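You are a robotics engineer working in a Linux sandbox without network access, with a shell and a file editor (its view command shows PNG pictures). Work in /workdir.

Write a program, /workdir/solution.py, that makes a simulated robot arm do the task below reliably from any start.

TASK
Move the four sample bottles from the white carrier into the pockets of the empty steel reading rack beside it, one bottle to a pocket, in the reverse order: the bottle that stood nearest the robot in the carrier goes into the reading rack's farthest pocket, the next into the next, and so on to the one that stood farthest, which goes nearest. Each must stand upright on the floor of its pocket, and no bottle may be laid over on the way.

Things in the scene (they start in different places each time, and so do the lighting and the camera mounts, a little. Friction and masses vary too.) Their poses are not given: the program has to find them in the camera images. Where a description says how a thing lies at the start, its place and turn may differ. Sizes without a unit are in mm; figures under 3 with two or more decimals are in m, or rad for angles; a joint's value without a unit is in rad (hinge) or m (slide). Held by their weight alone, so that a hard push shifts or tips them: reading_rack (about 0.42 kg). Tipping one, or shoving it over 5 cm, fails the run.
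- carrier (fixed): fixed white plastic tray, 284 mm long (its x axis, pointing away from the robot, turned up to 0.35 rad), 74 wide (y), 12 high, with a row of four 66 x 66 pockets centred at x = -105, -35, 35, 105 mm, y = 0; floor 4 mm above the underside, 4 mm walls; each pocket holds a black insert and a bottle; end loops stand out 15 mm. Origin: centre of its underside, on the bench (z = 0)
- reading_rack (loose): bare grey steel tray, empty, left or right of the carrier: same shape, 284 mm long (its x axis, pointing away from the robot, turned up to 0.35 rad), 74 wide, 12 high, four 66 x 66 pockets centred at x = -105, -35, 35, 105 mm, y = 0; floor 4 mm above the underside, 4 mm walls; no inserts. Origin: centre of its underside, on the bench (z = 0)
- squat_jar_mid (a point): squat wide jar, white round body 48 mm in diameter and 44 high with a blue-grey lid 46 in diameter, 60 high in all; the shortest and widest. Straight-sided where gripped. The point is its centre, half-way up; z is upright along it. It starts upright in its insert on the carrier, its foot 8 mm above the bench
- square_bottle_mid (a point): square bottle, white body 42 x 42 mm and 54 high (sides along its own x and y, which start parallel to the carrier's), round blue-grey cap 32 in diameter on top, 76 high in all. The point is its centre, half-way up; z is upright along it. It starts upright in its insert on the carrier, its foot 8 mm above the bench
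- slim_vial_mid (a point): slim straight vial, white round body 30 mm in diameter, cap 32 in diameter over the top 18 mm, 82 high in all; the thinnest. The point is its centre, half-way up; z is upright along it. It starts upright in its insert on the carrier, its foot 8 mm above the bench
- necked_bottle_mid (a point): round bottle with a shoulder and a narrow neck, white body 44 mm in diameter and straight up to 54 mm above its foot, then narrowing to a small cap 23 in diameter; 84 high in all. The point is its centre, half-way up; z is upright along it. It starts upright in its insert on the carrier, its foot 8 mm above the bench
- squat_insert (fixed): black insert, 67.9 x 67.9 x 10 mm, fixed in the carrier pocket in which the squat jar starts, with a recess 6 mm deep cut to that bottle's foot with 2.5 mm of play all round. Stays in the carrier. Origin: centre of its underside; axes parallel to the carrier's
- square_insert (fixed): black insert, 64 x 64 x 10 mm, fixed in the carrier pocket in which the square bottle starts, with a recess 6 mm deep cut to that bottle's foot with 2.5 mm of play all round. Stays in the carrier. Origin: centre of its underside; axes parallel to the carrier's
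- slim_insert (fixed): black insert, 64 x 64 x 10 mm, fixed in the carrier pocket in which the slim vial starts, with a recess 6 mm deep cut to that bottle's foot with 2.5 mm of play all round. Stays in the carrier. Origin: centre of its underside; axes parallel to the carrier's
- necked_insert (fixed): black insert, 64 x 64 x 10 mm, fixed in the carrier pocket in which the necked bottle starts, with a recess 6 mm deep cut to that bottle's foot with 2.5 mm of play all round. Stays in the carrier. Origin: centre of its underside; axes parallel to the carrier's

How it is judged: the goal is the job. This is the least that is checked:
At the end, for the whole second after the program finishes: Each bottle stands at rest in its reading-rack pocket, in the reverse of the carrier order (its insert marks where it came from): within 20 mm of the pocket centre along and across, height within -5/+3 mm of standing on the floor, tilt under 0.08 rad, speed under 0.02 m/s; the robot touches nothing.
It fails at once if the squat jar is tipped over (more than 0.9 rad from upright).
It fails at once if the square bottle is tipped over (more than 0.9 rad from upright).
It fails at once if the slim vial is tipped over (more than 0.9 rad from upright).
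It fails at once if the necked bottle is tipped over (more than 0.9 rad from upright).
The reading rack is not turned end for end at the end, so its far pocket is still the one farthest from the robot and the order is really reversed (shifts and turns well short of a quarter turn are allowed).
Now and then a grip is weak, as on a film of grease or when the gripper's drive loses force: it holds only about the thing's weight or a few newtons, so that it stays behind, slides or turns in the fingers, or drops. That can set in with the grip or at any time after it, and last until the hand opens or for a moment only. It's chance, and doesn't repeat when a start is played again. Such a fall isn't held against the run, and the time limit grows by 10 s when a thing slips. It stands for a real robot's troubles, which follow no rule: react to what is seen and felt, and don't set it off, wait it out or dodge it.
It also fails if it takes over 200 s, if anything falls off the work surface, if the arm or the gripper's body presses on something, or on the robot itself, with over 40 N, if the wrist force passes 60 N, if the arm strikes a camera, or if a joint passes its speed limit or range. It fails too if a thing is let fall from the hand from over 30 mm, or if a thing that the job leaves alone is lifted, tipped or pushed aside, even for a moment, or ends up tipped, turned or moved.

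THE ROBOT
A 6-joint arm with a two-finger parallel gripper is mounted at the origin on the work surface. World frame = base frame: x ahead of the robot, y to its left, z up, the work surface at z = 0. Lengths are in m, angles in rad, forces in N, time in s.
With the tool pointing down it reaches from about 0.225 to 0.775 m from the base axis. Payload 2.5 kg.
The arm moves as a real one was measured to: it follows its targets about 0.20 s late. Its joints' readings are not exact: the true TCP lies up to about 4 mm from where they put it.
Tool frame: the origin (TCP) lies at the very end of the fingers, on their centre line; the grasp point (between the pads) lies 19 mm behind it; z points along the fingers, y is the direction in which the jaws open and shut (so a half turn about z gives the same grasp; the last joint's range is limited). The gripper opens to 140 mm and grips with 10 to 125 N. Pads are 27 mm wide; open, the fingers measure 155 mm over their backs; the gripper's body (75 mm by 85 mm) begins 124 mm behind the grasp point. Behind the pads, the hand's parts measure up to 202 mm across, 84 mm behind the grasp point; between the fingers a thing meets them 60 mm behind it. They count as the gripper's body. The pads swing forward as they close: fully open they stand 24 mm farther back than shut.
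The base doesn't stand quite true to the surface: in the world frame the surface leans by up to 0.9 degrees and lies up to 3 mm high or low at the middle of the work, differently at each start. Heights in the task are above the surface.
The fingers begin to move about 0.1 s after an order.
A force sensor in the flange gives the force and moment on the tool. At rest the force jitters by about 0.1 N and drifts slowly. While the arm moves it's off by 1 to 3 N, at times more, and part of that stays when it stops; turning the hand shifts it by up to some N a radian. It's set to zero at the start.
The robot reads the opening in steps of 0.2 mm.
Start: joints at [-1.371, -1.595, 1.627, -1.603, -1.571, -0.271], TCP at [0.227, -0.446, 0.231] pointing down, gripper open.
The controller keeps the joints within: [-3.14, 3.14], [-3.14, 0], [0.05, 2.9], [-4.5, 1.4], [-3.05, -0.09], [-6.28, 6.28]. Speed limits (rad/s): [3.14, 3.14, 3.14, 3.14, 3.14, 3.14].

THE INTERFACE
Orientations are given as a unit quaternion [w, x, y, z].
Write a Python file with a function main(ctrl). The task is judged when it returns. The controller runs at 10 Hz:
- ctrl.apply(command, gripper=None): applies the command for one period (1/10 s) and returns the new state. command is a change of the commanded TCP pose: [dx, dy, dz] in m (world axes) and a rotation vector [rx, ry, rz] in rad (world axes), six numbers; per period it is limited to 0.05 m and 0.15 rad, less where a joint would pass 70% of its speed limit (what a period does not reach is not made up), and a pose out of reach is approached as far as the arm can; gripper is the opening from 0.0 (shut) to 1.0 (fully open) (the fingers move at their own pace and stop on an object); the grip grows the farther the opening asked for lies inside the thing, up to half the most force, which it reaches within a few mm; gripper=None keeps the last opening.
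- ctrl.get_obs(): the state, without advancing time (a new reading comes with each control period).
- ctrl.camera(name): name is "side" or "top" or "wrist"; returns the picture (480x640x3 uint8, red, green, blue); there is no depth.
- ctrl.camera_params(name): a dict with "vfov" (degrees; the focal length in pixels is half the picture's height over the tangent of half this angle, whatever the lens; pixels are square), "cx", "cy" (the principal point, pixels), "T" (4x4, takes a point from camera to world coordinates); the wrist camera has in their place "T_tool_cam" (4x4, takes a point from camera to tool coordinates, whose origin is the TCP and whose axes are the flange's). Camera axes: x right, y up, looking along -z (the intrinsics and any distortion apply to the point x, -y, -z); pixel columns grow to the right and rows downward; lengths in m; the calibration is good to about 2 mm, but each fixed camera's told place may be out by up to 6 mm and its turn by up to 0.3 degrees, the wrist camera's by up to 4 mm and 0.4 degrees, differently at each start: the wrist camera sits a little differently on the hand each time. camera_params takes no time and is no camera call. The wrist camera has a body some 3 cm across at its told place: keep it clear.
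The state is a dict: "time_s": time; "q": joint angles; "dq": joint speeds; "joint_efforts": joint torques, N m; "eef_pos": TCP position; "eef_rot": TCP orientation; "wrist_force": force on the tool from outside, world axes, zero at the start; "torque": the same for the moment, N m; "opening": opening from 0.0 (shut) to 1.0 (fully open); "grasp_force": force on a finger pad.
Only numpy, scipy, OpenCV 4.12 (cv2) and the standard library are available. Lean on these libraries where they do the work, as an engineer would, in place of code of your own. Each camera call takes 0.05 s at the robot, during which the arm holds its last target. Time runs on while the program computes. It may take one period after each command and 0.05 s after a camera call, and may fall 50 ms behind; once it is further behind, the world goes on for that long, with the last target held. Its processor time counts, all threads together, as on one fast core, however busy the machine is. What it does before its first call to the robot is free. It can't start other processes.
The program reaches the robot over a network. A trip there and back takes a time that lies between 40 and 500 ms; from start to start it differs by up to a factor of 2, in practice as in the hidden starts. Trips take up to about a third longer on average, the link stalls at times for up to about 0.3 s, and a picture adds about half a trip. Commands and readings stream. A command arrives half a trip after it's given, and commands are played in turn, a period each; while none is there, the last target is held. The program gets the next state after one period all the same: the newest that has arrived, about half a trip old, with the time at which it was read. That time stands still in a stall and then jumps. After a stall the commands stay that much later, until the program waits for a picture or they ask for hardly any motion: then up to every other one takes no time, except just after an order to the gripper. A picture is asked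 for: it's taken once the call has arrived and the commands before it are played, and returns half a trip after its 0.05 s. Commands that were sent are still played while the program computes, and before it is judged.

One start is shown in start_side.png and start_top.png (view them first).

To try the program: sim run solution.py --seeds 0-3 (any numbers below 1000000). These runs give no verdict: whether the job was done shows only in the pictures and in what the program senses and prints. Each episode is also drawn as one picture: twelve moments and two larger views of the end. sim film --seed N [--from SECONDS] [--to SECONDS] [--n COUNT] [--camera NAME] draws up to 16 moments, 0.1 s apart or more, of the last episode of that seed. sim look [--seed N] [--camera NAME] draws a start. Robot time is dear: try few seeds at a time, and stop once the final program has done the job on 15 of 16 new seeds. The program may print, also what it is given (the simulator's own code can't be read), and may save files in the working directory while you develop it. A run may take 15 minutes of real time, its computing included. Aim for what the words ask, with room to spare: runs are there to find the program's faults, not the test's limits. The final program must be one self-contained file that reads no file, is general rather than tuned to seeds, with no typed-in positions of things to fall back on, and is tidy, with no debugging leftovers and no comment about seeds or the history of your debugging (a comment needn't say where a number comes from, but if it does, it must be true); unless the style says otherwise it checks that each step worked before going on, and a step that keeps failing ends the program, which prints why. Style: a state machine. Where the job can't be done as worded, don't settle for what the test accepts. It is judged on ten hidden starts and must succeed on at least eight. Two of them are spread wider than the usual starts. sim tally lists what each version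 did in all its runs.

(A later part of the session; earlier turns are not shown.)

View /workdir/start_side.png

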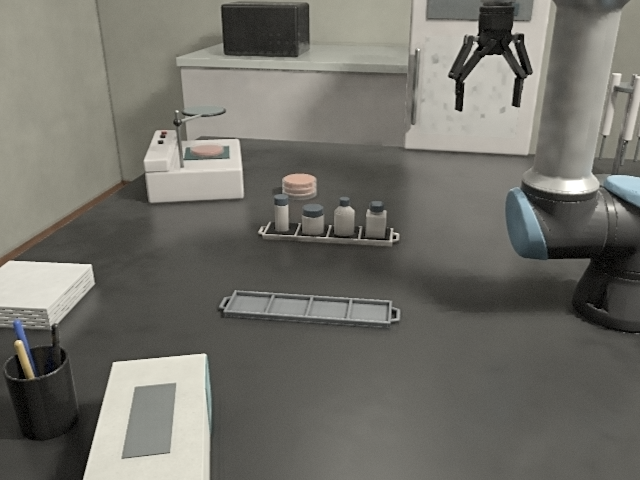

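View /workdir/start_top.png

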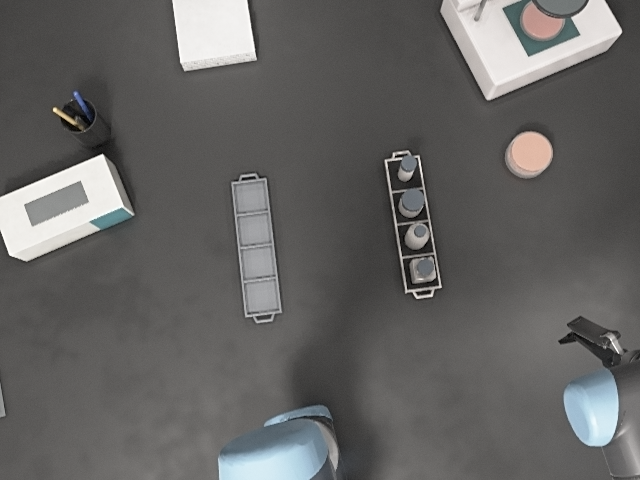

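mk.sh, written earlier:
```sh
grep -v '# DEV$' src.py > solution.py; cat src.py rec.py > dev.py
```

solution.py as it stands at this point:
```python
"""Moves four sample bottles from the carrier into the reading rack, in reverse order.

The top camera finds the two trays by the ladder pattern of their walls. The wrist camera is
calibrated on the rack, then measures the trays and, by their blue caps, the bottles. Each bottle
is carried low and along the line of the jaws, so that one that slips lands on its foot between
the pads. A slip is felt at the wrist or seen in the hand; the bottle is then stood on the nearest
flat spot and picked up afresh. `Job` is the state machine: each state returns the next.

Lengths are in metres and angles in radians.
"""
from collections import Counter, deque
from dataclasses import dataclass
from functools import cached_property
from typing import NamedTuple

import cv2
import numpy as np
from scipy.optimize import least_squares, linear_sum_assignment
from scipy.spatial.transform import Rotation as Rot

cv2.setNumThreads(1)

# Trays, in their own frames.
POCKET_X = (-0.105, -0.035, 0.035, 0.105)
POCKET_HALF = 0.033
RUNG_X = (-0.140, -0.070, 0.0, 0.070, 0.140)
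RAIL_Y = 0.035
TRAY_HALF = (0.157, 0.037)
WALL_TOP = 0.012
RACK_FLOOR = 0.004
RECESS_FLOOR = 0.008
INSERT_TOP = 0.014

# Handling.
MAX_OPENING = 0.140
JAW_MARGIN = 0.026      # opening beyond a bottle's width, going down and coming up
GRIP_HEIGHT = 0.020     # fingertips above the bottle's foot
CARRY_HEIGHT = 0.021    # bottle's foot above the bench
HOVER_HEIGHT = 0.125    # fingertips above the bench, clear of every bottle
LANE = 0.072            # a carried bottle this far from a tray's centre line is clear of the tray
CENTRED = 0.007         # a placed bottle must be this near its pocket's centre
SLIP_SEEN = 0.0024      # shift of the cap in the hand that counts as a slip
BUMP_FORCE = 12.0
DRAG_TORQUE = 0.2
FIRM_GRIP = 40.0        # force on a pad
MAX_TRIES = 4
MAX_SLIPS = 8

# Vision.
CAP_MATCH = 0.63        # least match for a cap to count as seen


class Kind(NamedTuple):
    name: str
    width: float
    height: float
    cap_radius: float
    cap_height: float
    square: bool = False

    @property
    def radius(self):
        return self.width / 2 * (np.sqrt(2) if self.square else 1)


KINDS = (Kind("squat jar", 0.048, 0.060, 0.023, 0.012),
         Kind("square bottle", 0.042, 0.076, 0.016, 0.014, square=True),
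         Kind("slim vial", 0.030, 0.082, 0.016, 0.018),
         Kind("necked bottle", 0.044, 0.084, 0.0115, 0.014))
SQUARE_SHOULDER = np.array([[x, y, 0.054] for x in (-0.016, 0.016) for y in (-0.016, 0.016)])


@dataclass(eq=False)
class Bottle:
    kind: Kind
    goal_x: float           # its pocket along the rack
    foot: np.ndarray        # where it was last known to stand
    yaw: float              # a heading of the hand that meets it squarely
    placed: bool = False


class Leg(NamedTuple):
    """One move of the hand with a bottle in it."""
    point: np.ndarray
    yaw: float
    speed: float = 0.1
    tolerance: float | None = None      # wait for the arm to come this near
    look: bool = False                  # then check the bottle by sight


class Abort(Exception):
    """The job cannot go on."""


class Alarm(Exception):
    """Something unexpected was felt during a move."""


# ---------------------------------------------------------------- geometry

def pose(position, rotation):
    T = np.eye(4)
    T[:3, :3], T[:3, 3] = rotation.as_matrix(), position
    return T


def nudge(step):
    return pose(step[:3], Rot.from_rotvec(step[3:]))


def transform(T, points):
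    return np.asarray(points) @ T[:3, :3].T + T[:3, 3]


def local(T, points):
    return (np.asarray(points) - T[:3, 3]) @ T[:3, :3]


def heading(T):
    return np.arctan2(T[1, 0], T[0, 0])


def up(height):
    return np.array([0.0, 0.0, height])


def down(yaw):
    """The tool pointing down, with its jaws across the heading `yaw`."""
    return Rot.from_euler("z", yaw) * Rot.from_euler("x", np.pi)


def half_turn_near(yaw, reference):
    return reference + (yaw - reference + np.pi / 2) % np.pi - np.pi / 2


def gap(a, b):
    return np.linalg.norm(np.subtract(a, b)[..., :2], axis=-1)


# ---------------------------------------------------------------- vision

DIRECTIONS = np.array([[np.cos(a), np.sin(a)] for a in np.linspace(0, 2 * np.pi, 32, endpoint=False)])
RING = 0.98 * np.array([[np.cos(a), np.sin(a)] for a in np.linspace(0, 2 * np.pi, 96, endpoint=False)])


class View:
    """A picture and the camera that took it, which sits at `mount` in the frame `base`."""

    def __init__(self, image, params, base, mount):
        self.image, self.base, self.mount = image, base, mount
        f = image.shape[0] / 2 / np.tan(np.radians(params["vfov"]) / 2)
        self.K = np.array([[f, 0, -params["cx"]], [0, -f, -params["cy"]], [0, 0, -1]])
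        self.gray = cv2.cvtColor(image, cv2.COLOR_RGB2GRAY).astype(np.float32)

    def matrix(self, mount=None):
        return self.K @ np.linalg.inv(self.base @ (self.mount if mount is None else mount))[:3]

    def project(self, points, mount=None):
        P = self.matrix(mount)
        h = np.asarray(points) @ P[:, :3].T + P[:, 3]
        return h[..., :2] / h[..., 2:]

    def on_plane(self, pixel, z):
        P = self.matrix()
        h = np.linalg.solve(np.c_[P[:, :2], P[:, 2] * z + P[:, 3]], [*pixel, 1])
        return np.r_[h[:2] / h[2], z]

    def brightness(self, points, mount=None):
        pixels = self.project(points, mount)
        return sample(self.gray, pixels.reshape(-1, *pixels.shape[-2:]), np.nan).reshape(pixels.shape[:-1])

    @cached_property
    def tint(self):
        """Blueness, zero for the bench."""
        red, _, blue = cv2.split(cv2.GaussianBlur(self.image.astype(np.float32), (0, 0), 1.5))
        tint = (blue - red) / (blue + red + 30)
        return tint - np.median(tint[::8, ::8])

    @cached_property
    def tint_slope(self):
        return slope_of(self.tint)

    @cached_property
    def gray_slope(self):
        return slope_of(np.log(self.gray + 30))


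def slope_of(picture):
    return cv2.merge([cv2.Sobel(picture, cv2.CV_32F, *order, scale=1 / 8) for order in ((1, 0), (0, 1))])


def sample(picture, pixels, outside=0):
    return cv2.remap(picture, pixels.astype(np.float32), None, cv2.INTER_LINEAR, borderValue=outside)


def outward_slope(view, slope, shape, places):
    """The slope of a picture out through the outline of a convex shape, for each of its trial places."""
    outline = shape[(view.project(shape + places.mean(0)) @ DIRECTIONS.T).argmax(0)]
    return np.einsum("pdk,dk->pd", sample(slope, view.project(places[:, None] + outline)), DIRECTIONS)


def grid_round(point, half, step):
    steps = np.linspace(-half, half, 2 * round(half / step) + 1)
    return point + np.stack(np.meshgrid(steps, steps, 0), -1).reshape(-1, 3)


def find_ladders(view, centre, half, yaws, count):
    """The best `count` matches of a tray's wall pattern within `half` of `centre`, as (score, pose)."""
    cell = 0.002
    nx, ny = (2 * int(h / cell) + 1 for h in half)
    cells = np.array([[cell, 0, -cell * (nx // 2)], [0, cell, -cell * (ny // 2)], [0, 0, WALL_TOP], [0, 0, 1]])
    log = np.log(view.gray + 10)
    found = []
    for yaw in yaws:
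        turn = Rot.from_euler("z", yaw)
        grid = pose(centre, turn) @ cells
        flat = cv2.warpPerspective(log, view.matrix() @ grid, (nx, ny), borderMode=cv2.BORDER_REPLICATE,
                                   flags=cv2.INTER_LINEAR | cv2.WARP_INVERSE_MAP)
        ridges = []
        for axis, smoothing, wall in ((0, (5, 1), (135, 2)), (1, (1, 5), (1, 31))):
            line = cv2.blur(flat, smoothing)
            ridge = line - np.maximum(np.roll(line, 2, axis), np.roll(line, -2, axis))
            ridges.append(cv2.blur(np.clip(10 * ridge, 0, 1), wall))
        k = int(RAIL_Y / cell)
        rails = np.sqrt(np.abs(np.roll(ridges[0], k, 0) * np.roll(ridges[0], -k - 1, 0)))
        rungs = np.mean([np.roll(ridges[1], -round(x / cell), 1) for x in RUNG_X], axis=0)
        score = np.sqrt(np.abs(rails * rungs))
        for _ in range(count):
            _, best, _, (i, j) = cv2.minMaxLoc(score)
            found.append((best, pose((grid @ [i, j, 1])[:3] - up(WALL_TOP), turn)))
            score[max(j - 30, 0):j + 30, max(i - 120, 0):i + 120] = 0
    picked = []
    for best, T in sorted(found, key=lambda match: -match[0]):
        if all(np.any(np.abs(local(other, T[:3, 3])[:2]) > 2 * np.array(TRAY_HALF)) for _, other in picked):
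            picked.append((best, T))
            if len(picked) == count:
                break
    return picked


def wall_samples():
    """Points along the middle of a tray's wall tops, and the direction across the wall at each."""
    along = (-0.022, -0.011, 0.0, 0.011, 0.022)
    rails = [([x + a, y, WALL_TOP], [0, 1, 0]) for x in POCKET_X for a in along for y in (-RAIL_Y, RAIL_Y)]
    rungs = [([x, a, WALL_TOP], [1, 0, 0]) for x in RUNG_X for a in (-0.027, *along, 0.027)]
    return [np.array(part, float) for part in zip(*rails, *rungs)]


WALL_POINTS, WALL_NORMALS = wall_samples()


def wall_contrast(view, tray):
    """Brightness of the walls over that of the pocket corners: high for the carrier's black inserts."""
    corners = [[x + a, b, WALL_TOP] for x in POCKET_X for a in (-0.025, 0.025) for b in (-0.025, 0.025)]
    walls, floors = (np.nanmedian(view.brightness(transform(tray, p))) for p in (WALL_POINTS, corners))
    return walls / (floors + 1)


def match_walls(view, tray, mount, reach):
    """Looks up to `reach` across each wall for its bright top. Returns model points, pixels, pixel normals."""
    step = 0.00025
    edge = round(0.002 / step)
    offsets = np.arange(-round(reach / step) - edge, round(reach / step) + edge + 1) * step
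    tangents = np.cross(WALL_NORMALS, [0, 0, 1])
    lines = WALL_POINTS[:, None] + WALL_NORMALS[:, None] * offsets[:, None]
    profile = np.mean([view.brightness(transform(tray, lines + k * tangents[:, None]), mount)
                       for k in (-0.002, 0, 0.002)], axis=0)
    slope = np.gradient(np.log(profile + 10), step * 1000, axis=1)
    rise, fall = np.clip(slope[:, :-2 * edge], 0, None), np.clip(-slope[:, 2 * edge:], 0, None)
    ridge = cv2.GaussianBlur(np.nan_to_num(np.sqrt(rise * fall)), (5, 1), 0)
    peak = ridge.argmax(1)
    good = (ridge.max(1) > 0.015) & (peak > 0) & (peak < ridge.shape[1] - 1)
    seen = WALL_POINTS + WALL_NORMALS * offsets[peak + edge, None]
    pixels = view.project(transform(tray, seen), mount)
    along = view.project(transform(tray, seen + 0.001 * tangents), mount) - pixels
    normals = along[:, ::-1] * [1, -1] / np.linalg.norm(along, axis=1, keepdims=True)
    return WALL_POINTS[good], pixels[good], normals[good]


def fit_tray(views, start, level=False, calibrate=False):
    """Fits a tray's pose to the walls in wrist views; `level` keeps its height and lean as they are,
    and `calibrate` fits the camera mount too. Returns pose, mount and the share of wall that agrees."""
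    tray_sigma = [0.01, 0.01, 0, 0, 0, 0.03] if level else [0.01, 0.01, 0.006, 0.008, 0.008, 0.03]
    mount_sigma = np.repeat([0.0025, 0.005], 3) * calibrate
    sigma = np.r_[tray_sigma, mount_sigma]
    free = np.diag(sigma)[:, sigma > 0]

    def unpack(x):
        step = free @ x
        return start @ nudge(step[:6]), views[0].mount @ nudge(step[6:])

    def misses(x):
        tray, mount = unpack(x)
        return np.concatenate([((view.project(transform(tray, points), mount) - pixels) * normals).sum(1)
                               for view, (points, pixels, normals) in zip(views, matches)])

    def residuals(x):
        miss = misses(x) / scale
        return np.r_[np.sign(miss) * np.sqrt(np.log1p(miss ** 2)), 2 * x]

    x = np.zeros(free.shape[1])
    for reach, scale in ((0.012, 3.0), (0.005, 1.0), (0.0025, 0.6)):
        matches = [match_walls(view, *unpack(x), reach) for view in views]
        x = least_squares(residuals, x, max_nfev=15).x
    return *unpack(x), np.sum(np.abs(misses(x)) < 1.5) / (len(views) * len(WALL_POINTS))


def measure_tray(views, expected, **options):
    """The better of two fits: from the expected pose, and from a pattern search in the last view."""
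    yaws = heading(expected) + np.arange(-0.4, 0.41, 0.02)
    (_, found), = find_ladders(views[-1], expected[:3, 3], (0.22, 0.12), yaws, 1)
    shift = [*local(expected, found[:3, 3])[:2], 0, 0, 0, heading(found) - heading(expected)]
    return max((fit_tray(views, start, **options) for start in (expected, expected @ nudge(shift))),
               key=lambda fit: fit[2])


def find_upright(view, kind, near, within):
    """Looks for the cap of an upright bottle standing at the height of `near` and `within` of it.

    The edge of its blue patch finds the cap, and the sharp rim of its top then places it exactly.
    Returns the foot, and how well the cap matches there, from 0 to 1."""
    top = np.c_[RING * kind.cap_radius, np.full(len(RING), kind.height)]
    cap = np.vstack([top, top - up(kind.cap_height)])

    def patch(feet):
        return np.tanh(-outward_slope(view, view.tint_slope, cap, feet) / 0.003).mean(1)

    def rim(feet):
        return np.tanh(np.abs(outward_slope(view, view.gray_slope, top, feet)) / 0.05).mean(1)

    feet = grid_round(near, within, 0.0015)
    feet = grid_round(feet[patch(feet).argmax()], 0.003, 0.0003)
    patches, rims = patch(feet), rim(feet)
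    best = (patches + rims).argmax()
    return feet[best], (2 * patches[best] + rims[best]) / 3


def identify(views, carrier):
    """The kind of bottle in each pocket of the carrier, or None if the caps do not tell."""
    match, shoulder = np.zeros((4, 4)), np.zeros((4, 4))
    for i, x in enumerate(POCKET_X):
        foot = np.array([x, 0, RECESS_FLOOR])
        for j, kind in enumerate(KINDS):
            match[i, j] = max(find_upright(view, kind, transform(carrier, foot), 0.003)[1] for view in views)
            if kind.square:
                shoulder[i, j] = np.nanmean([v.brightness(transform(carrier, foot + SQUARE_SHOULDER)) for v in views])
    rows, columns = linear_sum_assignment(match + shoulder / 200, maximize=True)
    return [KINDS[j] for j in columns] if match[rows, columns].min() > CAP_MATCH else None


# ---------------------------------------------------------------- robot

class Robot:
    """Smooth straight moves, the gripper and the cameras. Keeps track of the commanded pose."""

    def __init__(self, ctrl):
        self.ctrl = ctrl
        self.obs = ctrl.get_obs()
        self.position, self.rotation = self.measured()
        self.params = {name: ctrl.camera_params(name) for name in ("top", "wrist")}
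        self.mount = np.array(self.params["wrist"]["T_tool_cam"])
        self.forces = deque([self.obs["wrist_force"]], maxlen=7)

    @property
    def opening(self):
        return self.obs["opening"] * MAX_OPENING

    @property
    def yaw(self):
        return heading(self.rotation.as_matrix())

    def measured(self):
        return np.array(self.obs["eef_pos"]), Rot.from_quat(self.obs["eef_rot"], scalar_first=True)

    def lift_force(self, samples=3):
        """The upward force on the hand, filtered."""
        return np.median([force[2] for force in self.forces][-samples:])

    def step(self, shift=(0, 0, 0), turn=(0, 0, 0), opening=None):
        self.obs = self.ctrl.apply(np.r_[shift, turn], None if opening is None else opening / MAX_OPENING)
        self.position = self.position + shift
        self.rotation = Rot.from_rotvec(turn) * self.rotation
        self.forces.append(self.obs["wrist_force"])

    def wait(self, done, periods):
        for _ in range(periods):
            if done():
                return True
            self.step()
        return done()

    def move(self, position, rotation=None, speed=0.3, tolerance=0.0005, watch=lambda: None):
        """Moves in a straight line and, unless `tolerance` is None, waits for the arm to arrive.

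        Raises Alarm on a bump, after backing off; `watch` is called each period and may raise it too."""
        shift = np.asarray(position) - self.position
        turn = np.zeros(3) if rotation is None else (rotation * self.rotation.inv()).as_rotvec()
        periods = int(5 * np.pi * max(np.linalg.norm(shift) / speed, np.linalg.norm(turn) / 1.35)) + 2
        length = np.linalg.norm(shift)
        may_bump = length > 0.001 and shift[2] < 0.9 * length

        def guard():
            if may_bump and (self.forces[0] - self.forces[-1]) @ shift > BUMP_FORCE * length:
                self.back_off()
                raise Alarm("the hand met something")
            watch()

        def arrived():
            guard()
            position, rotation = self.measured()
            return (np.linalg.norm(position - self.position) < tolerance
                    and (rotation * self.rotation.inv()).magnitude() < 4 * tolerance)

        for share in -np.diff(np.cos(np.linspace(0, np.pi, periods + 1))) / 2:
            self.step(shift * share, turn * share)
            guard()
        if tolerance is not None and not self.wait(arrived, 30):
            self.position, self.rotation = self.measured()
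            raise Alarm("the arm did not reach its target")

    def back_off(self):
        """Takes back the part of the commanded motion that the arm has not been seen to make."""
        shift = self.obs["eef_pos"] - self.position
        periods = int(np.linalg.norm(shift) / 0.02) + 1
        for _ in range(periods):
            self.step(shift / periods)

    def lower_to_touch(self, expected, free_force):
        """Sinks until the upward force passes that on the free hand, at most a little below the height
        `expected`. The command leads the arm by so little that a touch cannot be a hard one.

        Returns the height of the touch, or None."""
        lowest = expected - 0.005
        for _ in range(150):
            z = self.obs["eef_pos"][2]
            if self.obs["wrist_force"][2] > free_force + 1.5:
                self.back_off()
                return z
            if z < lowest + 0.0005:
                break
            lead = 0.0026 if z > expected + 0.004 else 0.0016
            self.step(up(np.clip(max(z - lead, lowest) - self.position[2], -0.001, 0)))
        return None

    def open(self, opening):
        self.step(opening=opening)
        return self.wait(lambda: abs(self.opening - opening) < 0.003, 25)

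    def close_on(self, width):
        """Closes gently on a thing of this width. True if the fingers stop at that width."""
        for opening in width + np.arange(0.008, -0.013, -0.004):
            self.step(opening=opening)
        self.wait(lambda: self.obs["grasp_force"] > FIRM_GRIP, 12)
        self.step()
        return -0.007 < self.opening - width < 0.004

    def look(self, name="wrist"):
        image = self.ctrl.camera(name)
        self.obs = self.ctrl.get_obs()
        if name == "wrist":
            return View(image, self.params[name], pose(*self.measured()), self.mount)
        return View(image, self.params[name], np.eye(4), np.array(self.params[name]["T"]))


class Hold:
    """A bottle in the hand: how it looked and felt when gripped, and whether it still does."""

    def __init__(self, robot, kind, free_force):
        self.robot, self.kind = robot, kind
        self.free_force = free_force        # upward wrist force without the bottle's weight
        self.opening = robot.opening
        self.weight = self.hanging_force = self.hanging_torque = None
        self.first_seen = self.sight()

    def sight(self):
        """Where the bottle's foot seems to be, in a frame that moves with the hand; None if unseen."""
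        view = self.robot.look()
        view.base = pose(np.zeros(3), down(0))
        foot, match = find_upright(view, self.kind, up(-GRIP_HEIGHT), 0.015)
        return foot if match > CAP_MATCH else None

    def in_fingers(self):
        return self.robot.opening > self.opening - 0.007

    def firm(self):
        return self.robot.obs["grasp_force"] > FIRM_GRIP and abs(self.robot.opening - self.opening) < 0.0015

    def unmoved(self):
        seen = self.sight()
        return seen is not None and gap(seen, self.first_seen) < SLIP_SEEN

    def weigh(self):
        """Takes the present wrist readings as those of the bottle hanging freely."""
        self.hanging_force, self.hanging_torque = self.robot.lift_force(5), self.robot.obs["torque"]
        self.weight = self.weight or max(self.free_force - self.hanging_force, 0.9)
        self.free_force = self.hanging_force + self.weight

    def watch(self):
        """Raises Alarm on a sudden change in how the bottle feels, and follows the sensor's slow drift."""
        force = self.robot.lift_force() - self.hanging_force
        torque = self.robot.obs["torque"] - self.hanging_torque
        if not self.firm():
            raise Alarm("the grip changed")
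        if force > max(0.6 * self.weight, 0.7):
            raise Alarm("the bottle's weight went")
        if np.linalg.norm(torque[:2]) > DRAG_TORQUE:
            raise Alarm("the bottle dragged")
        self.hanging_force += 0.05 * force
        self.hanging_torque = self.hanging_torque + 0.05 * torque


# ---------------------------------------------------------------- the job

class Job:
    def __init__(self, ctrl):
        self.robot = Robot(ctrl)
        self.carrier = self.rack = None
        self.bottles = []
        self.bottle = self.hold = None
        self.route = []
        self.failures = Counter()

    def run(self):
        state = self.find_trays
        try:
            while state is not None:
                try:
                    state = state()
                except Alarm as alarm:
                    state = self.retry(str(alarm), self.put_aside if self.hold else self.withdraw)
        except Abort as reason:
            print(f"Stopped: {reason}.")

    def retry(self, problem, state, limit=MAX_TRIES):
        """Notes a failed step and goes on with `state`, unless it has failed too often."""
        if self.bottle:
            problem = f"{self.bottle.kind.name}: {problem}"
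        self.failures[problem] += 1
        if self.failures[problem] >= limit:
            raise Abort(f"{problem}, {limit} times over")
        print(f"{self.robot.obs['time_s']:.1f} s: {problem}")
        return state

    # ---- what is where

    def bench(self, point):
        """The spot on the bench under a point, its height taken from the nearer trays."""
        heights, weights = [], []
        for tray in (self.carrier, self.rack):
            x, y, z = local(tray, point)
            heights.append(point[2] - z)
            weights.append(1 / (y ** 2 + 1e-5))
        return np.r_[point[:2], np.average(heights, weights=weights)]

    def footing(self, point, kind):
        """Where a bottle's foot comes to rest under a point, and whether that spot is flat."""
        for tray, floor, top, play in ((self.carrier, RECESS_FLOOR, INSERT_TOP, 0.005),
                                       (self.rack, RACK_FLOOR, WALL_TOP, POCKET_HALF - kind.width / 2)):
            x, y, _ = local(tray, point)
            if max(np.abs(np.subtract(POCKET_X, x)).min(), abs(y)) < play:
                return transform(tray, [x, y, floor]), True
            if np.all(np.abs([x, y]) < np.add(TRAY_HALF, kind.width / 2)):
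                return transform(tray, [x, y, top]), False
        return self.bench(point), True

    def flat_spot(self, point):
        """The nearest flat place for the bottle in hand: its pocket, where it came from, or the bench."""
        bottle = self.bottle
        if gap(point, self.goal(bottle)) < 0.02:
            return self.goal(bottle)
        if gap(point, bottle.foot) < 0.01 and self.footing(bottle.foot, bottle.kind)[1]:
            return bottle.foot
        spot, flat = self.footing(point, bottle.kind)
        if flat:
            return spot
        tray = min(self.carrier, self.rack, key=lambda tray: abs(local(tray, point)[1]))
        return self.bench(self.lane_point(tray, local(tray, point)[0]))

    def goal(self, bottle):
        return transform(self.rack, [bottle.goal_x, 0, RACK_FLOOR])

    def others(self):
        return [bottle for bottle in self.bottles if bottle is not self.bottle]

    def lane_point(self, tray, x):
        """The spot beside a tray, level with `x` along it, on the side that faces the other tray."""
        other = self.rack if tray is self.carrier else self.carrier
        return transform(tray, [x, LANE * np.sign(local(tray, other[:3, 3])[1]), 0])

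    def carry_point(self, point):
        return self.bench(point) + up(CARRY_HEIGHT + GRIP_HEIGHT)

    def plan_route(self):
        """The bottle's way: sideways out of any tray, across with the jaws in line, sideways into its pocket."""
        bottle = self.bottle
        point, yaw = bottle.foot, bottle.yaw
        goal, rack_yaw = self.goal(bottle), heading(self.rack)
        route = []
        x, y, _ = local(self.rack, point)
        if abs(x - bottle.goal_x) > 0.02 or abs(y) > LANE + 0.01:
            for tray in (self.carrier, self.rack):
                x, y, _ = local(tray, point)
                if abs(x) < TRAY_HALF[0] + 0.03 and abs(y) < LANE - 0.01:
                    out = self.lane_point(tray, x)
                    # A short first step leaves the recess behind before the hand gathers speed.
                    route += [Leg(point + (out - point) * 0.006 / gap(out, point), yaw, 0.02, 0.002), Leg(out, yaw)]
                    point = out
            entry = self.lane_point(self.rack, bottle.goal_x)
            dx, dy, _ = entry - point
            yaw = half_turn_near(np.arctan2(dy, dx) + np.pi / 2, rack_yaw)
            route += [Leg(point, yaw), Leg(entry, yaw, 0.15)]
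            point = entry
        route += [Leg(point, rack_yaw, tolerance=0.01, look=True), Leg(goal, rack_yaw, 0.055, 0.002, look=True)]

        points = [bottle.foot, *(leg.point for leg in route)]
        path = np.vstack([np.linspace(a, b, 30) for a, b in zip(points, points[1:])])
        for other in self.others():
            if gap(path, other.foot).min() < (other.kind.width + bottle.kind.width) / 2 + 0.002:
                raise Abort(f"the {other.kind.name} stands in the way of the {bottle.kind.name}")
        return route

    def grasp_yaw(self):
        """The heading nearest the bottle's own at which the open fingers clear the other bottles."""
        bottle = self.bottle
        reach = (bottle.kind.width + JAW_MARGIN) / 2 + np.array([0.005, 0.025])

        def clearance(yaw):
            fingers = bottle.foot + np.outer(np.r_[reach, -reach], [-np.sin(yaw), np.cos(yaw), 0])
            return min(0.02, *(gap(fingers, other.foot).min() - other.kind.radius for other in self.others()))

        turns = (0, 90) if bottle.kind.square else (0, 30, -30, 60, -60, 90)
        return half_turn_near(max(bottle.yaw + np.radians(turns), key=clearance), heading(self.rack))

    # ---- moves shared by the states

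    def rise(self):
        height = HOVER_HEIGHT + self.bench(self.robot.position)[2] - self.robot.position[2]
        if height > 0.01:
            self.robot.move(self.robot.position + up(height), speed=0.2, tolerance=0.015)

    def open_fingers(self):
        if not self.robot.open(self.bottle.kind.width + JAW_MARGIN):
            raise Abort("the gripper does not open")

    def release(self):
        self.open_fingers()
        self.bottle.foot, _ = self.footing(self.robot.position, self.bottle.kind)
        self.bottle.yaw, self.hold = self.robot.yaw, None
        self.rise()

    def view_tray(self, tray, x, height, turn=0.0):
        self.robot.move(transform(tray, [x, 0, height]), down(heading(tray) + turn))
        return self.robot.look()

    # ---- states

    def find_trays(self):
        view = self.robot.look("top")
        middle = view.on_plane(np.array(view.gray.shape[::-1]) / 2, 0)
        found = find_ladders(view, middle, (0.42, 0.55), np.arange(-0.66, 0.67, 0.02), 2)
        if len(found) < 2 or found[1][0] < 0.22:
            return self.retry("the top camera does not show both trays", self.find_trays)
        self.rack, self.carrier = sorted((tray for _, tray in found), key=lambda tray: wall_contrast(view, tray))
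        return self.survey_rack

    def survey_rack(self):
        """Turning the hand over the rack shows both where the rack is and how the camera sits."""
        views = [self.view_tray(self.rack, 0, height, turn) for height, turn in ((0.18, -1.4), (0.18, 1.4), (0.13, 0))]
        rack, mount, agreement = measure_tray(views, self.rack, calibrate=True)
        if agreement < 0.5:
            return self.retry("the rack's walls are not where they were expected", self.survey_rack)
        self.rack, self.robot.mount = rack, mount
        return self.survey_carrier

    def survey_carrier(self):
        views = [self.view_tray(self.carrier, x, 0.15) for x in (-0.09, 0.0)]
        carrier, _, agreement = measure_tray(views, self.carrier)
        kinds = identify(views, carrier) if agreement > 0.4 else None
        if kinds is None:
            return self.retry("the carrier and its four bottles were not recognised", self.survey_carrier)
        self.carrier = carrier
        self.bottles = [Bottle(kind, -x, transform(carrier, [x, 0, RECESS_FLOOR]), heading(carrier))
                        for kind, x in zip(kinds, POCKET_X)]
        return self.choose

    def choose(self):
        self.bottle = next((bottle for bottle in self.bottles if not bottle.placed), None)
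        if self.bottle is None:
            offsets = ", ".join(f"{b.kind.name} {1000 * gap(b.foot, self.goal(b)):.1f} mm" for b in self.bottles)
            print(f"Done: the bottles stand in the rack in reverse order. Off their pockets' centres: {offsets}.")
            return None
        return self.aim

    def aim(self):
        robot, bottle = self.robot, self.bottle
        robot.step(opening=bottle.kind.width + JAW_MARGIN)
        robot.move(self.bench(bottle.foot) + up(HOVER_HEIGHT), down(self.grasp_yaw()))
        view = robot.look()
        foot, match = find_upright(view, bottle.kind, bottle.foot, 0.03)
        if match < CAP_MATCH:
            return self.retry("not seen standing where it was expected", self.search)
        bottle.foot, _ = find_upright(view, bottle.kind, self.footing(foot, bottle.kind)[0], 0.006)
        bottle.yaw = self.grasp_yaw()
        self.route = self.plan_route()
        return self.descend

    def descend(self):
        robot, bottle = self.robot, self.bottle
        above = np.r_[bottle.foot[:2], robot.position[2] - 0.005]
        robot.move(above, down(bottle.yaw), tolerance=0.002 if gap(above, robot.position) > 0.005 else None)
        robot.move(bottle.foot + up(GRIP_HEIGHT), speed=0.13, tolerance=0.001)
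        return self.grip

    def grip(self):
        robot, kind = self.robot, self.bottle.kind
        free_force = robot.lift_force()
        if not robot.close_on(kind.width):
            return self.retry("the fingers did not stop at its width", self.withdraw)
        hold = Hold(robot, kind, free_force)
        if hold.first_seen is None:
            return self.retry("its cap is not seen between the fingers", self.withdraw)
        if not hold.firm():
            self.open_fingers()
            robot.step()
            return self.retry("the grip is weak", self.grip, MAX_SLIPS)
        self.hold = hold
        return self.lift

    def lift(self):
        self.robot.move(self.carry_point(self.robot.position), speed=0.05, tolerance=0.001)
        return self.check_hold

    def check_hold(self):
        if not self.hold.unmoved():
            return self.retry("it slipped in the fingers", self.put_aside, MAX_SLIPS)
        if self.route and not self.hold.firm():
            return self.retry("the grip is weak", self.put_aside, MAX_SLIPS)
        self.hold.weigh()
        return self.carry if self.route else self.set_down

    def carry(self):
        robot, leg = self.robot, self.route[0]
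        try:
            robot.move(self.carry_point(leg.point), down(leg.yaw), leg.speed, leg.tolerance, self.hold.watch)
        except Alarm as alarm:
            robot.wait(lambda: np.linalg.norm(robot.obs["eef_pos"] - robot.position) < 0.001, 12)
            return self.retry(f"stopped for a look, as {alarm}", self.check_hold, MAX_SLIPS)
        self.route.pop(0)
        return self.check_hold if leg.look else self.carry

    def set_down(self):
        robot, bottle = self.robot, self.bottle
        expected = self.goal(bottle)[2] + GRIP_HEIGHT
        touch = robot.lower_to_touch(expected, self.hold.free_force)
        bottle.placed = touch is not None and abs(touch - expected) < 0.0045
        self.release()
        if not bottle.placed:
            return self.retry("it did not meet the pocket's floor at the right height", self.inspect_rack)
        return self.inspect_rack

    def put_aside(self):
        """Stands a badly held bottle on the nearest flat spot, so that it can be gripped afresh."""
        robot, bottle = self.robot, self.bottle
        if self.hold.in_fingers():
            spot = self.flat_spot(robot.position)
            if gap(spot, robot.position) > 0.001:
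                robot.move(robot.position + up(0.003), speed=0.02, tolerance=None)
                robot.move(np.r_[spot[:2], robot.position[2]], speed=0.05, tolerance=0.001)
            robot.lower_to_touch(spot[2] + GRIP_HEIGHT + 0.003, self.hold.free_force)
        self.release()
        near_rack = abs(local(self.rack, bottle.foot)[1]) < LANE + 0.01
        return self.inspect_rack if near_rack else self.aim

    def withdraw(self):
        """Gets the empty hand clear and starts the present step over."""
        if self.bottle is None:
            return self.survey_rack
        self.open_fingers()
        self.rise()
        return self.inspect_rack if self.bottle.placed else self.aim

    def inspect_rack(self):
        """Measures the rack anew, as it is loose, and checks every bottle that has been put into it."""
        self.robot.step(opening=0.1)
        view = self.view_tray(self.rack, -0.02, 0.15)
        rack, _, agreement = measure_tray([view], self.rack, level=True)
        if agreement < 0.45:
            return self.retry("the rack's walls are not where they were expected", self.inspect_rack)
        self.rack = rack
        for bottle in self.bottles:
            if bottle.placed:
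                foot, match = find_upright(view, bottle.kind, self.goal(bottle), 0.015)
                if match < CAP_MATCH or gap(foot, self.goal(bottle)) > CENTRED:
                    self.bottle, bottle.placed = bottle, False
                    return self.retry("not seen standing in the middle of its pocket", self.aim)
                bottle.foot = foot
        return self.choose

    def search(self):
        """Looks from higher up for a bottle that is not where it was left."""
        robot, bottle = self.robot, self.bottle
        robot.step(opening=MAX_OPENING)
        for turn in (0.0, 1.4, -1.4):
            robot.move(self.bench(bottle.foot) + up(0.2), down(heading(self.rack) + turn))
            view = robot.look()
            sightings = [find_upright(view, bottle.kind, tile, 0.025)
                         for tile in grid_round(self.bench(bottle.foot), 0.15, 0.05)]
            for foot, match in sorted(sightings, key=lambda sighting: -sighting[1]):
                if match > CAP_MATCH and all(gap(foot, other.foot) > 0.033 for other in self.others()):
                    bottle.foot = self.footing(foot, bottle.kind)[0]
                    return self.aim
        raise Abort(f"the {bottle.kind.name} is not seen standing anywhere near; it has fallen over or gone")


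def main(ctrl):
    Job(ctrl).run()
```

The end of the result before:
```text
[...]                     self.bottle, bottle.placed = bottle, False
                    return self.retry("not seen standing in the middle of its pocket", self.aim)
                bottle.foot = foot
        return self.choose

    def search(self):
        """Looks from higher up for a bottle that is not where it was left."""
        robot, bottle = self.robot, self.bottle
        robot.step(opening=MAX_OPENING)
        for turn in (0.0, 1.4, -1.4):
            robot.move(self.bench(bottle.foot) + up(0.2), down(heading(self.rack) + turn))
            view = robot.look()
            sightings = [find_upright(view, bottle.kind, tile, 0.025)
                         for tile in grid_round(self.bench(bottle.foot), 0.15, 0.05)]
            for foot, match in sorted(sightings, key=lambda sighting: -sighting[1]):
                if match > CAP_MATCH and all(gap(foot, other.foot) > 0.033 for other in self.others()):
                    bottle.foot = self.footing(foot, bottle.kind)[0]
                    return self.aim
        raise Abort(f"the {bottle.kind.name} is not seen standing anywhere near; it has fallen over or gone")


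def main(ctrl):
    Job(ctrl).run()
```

```bash
cd /workdir; python3 - <<'E'
s=open('src.py').read()
def between(a,b,new):
    global s
    i=s.index(a); j=s.index(b,i); s=s[:i]+new+s[j:]
def rep(a,b):
    global s
    assert s.count(a)==1,(a,s.count(a)); s=s.replace(a,b)
between('    def tint(self):','    @cached_property\n    def gray_slope','''    def tint_slope(self):
        """The slope of the picture's blueness, which shadows hardly change."""
        red, _, blue = cv2.split(cv2.GaussianBlur(self.image.astype(np.float32), (0, 0), 1.5))
        return slope_of((blue - red) / (blue + red + 30))

''')
rep("TRAY_HALF = (0.157, 0.037)\n","TRAY_HALF = (0.157, 0.037)      # with the end loops\n")
rep("BUMP_FORCE = 12.0\nDRAG_TORQUE = 0.2\nFIRM_GRIP = 40.0        # force on a pad\n","BUMP_FORCE = 12.0       # N, sudden rise against a move\nDRAG_TORQUE = 0.2       # N m, sudden change while carrying\nFIRM_GRIP = 40.0        # N, on a pad\n")
rep('''    def __init__(self, ctrl):
        self.robot = Robot(ctrl)''','''    """find_trays -> survey_rack -> survey_carrier, then for each bottle:
    choose -> aim -> descend -> grip -> lift -> check_hold <-> carry -> set_down -> inspect_rack.
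    put_aside, withdraw and search lead back to aim after something has gone wrong."""

    def __init__(self, ctrl):
        self.robot = Robot(ctrl)''')
open('src.py','w').write(s)
E
sh mk.sh; grep -n -e DEV -e DBG -e 'print(' solution.py; sim run solution.py --seeds 100-107
```

```text
531:            print(f"Stopped: {reason}.")
540:        print(f"{self.robot.obs['time_s']:.1f} s: {problem}")
689:            print(f"Done: the bottles stand in the rack in reverse order. Off their pockets' centres: {offsets}.")
seed 100: ran (103.66 s, 0.76 s of it while the program computed)
  peaks (forces smoothed over 0.04 s; joint_speed as a share of its limit): {'wrist_N': 13.5, 'joint_speed': 0.41}
  printed:
    64.6 s: square bottle: the grip is weak
    Done: the bottles stand in the rack in reverse order. Off their pockets' centres: slim vial 2.3 mm, squat jar 0.7 mm, square bottle 1.3 mm, necked bottle 1.5 mm.
seed 101: ran (105.31 s, 0.8 s of it while the program computed)
  peaks (forces smoothed over 0.04 s; joint_speed as a share of its limit): {'wrist_N': 13.47, 'joint_speed': 0.41}
  printed:
    Done: the bottles stand in the rack in reverse order. Off their pockets' centres: necked bottle 2.3 mm, square bottle 1.7 mm, slim vial 1.2 mm, squat jar 1.3 mm.
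seed 102: ran (110.42 s, 0.81 s of it while the program computed)
  peaks (forces smoothed over 0.04 s; joint_speed as a share of its limit): {'wrist_N': 16.39, 'joint_speed': 0.41}
  printed:
    Done: the bottles stand in the rack in reverse order. Off their pockets' centres: squat jar 0.9 mm, square bottle 0.9 mm, necked bottle 1.5 mm, slim vial 1.5 mm.
seed 103: ran (109.19 s, 0.82 s of it while the program computed)
  peaks (forces smoothed over 0.04 s; joint_speed as a share of its limit): {'wrist_N': 17.56, 'joint_speed': 0.41}
  printed:
    45.2 s: necked bottle: the grip is weak
    46.7 s: necked bottle: the grip is weak
    Done: the bottles stand in the rack in reverse order. Off their pockets' centres: squat jar 0.4 mm, necked bottle 0.9 mm, square bottle 0.7 mm, slim vial 2.1 mm.
seed 104: ran (105.7 s, 0.76 s of it while the program computed)
  peaks (forces smoothed over 0.04 s; joint_speed as a share of its limit): {'wrist_N': 16.51, 'joint_speed': 0.41}
  printed:
    Done: the bottles stand in the rack in reverse order. Off their pockets' centres: square bottle 1.3 mm, squat jar 0.6 mm, slim vial 0.0 mm, necked bottle 0.6 mm.
seed 105: ran (104.75 s, 0.78 s of it while the program computed)
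  peaks (forces smoothed over 0.04 s; joint_speed as a share of its limit): {'wrist_N': 22.26, 'joint_speed': 0.41}
  printed:
    Done: the bottles stand in the rack in reverse order. Off their pockets' centres: necked bottle 0.9 mm, squat jar 1.2 mm, slim vial 1.2 mm, square bottle 1.1 mm.
seed 106: ran (115.84 s, 0.87 s of it while the program computed)
  peaks (forces smoothed over 0.04 s; joint_speed as a share of its limit): {'wrist_N': 17.38, 'joint_speed': 0.41}
  printed:
    63.1 s: necked bottle: the grip is weak
    73.8 s: necked bottle: it slipped in the fingers
    Done: the bottles stand in the rack in reverse order. Off their pockets' centres: square bottle 0.6 mm, squat jar 0.9 mm, necked bottle 0.4 mm, slim vial 1.7 mm.
seed 107: ran (113.24 s, 0.78 s of it while the program computed)
  peaks (forces smoothed over 0.04 s; joint_speed as a share of its limit): {'wrist_N': 15.81, 'joint_speed': 0.41}
  printed:
    19.5 s: slim vial: the grip is weak
    30.3 s: slim vial: stopped for a look, as the bottle's weight went
    50.4 s: necked bottle: the grip is weak
    Done: the bottles stand in the rack in reverse order. Off their pockets' centres: slim vial 0.7 mm, necked bottle 1.3 mm, square bottle 0.3 mm, squat jar 0.7 mm.
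seed 100 drawn, picture: /workdir/pics/film_23_100.png
seed 101 drawn, picture: /workdir/pics/film_23_101.png
seed 102 drawn, picture: /workdir/pics/film_23_102.png
seed 103 drawn, picture: /workdir/pics/film_23_103.png
seed 104 drawn, picture: /workdir/pics/film_23_104.png
seed 105 drawn, picture: /workdir/pics/film_23_105.png
seed 106 drawn, picture: /workdir/pics/film_23_106.png
seed 107 drawn, picture: /workdir/pics/film_23_107.png
8 run
```

```bash
cd /workdir; sim run solution.py --seeds 108-115 | grep -v drawn; cat > ends.py <<'E'
import cv2,numpy as np,glob,sys
T=[]
for s in range(int(sys.argv[1]),int(sys.argv[1])+8):
    im=cv2.imread(sorted(glob.glob(f'pics/film_*_{s}.png'))[-1])
    a=cv2.resize(im[60:200,70:230],(320,280),interpolation=cv2.INTER_CUBIC); b=cv2.resize(im[510:650,970:1130],(320,280),interpolation=cv2.INTER_CUBIC)
    w=cv2.resize(im[675:1125,130:450],None,fx=280/450,fy=280/450); t=np.hstack([a,b,w]); cv2.putText(t,str(s),(5,20),0,.7,(0,255,255),2); T.append(t)
cv2.imwrite(sys.argv[2],np.vstack([np.hstack(T[i:i+2]) for i in range(0,8,2)]))
E
python3 ends.py 100 e1.png; python3 ends.py 108 e2.png; sim tally
```

View /workdir/e1.png

View /workdir/e2.png

```text
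seed 108: ran (107.37 s, 0.79 s of it while the program computed)
  peaks (forces smoothed over 0.04 s; joint_speed as a share of its limit): {'wrist_N': 14.01, 'joint_speed': 0.41}
  printed:
    63.2 s: slim vial: the grip is weak
    Done: the bottles stand in the rack in reverse order. Off their pockets' centres: squat jar 0.3 mm, necked bottle 0.6 mm, slim vial 1.2 mm, square bottle 2.1 mm.
seed 109: ran (110.14 s, 0.78 s of it while the program computed)
  peaks (forces smoothed over 0.04 s; joint_speed as a share of its limit): {'wrist_N': 13.09, 'joint_speed': 0.41}
  printed:
    Done: the bottles stand in the rack in reverse order. Off their pockets' centres: slim vial 1.5 mm, square bottle 2.4 mm, squat jar 1.7 mm, necked bottle 2.2 mm.
seed 110: ran (101.62 s, 0.84 s of it while the program computed)
  peaks (forces smoothed over 0.04 s; joint_speed as a share of its limit): {'wrist_N': 15.1, 'joint_speed': 0.41}
  printed:
    Done: the bottles stand in the rack in reverse order. Off their pockets' centres: squat jar 0.6 mm, square bottle 1.2 mm, slim vial 0.9 mm, necked bottle 0.9 mm.
seed 111: ran (103.86 s, 0.79 s of it while the program computed)
  peaks (forces smoothed over 0.04 s; joint_speed as a share of its limit): {'wrist_N': 15.37, 'joint_speed': 0.41}
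  printed:
    Done: the bottles stand in the rack in reverse order. Off their pockets' centres: slim vial 2.7 mm, square bottle 2.2 mm, necked bottle 0.7 mm, squat jar 0.8 mm.
seed 112: ran (104.76 s, 0.79 s of it while the program computed)
  peaks (forces smoothed over 0.04 s; joint_speed as a share of its limit): {'wrist_N': 13.08, 'joint_speed': 0.41}
  printed:
    Done: the bottles stand in the rack in reverse order. Off their pockets' centres: slim vial 2.6 mm, necked bottle 1.5 mm, squat jar 1.2 mm, square bottle 2.8 mm.
seed 113: ran (99.95 s, 0.8 s of it while the program computed)
  peaks (forces smoothed over 0.04 s; joint_speed as a share of its limit): {'wrist_N': 13.05, 'joint_speed': 0.41}
  printed:
    Done: the bottles stand in the rack in reverse order. Off their pockets' centres: square bottle 1.3 mm, slim vial 1.2 mm, necked bottle 1.8 mm, squat jar 1.2 mm.
seed 114: ran (108.12 s, 0.83 s of it while the program computed)
  peaks (forces smoothed over 0.04 s; joint_speed as a share of its limit): {'wrist_N': 15.31, 'joint_speed': 0.41}
  printed:
    Done: the bottles stand in the rack in reverse order. Off their pockets' centres: slim vial 1.2 mm, square bottle 0.7 mm, necked bottle 2.7 mm, squat jar 0.7 mm.
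seed 115: ran (107.29 s, 0.82 s of it while the program computed)
  peaks (forces smoothed over 0.04 s; joint_speed as a share of its limit): {'wrist_N': 15.32, 'joint_speed': 0.41}
  printed:
    67.6 s: squat jar: the grip is weak
    Done: the bottles stand in the rack in reverse order. Off their pockets' centres: necked bottle 0.9 mm, square bottle 0.7 mm, squat jar 1.3 mm, slim vial 0.7 mm.
8 run
version 1, probe.py: 1 runs, on seeds 1; peak wrist force 2 N, highest fall 0 mm, largest shift of a thing to be left alone 0 mm
version 2, explore.py: 2 runs, on seeds 2-3; peak wrist force 17 N, highest fall 0 mm, largest shift of a thing to be left alone 0 mm
version 3, dev.py: 3 runs, on seeds 4-6; peak wrist force 24 N, highest fall 0 mm, largest shift of a thing to be left alone 0 mm
version 4, dev.py: 4 runs, on seeds 4,6-8; peak wrist force 20 N, highest fall 0 mm, largest shift of a thing to be left alone 0 mm
version 5, inj_dev.py: 1 runs, on seeds 9; peak wrist force 13 N, highest fall 13 mm, largest shift of a thing to be left alone 0 mm
version 6, inj_dev.py: 1 runs, on seeds 10; peak wrist force 36 N, highest fall 11 mm, largest shift of a thing to be left alone 0 mm
version 7, dev.py: 3 runs, on seeds 11-13; peak wrist force 15 N, highest fall 0 mm, largest shift of a thing to be left alone 0 mm
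version 8, solution.py as it stands: 16 runs, on seeds 100-115; peak wrist force 22 N, highest fall 0 mm, largest shift of a thing to be left alone 0 mm
```

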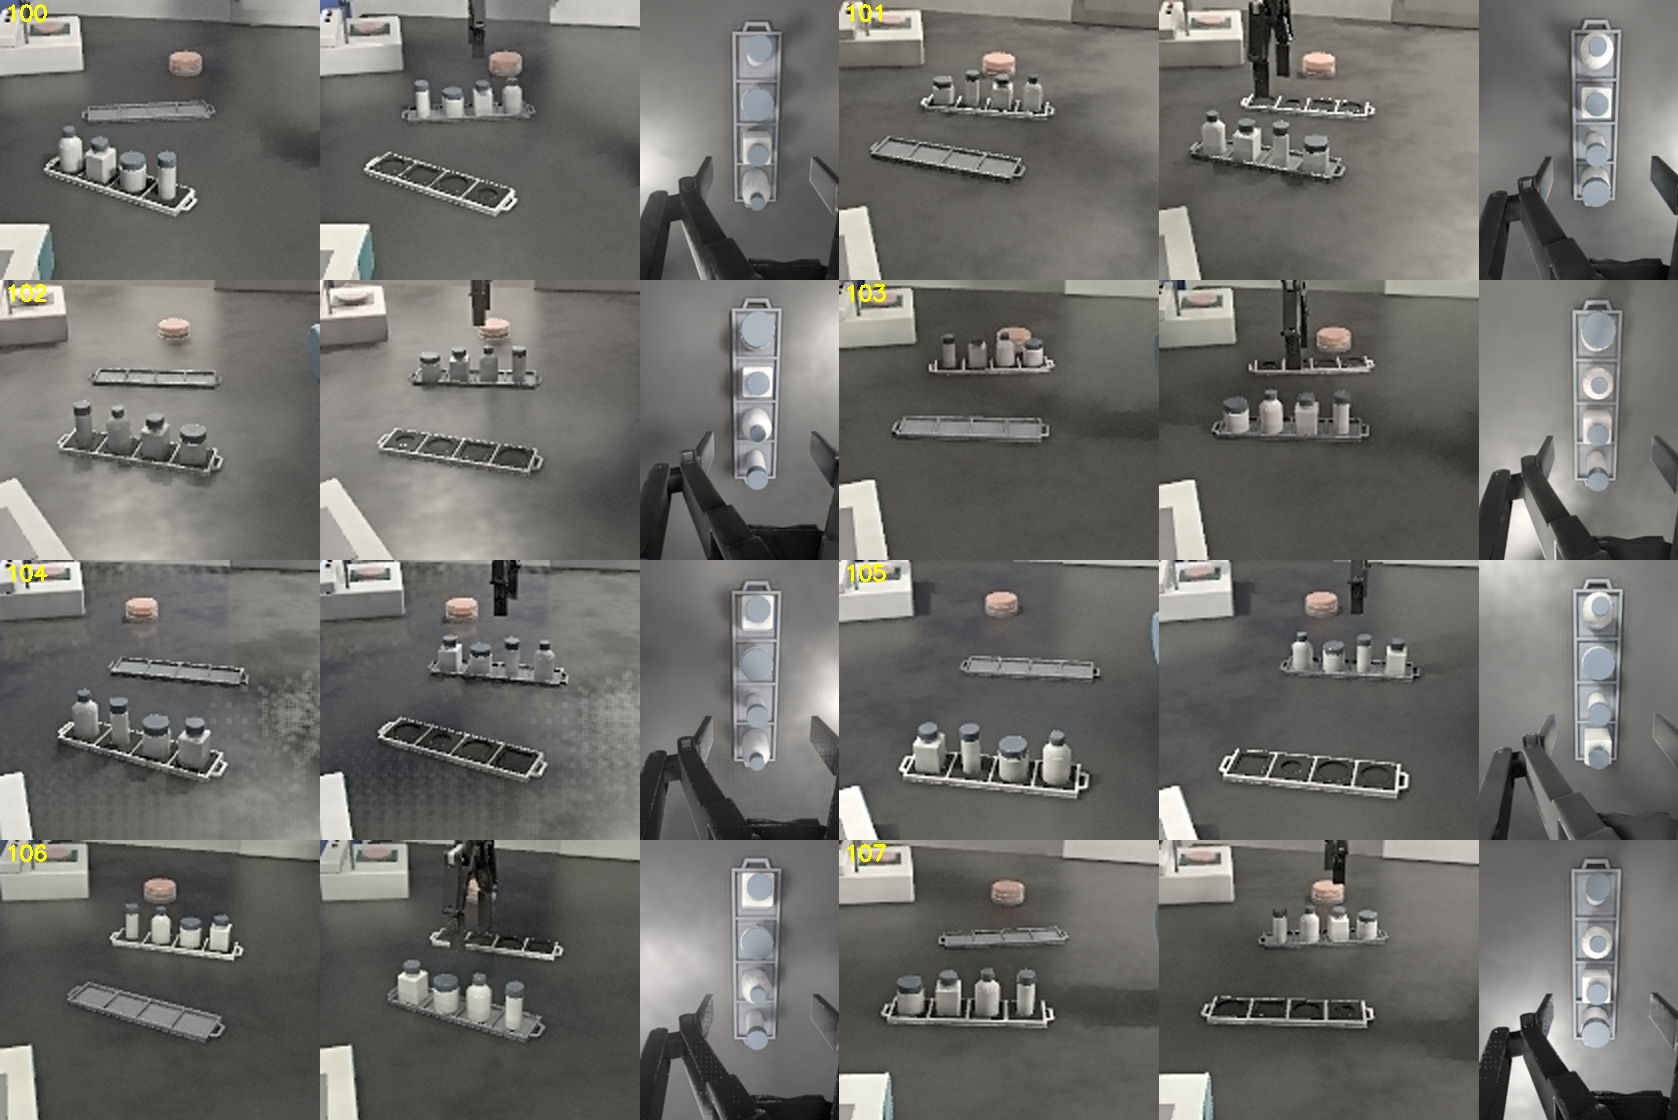

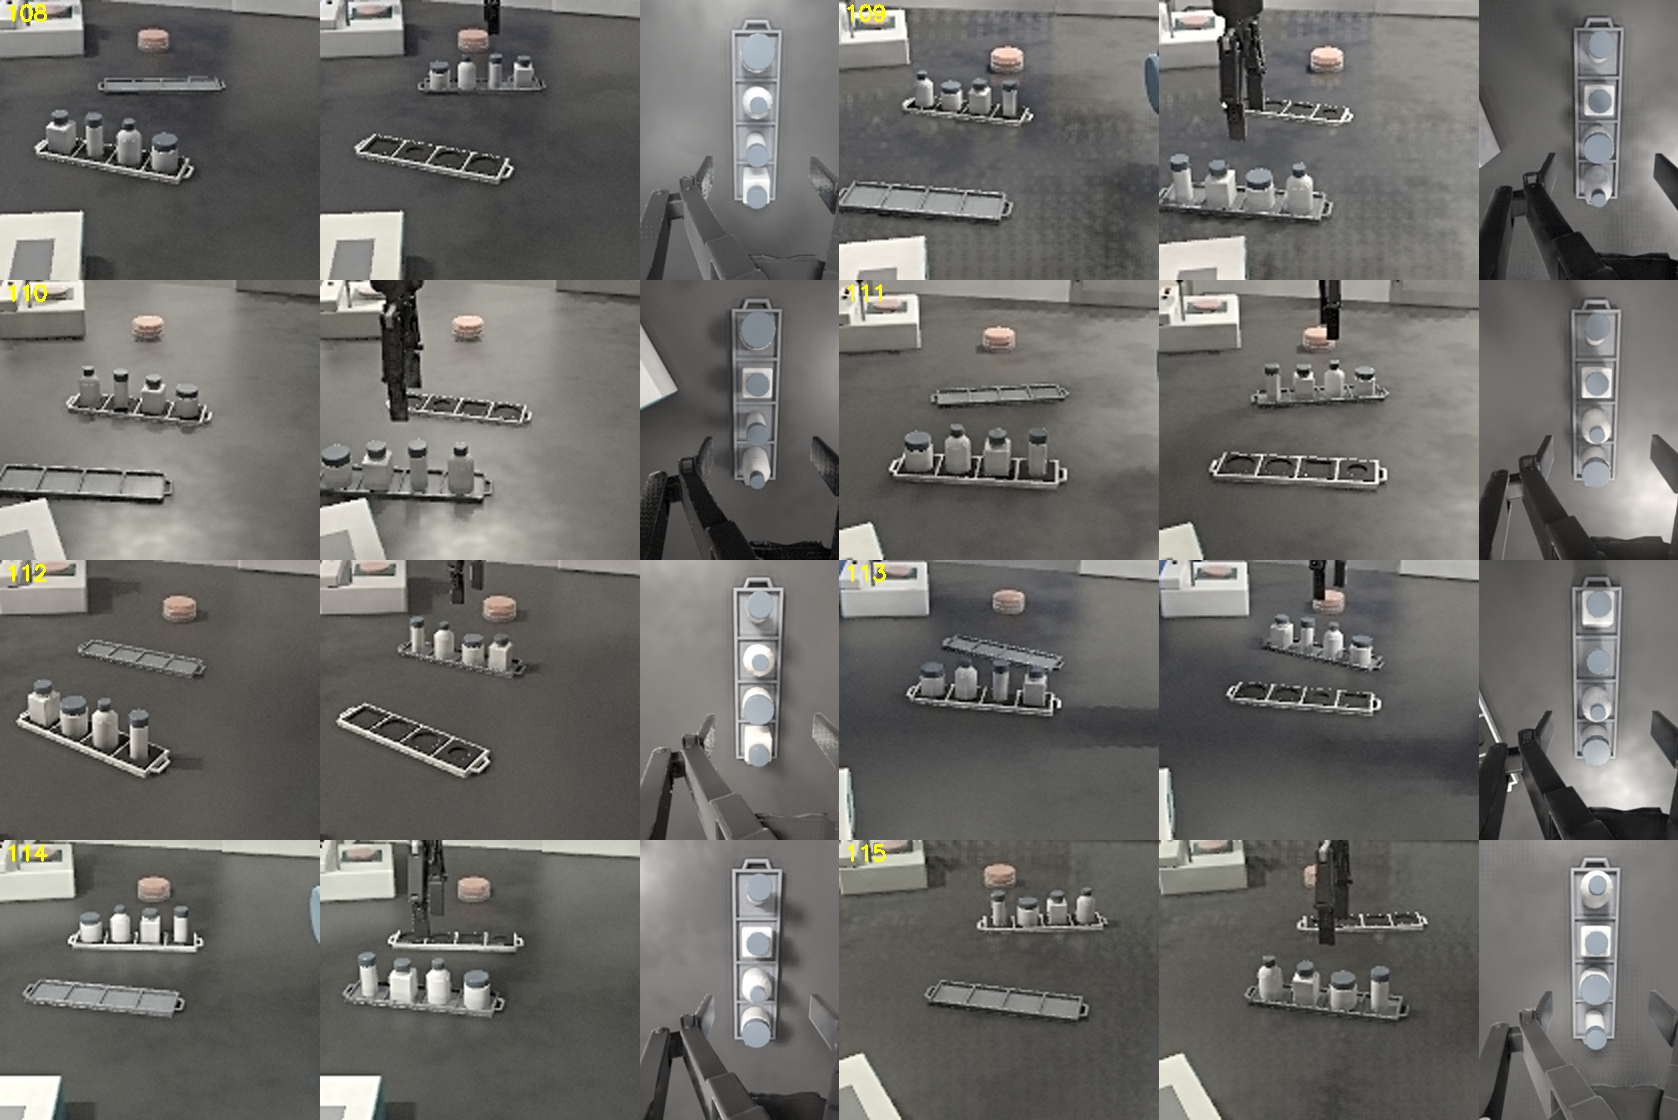

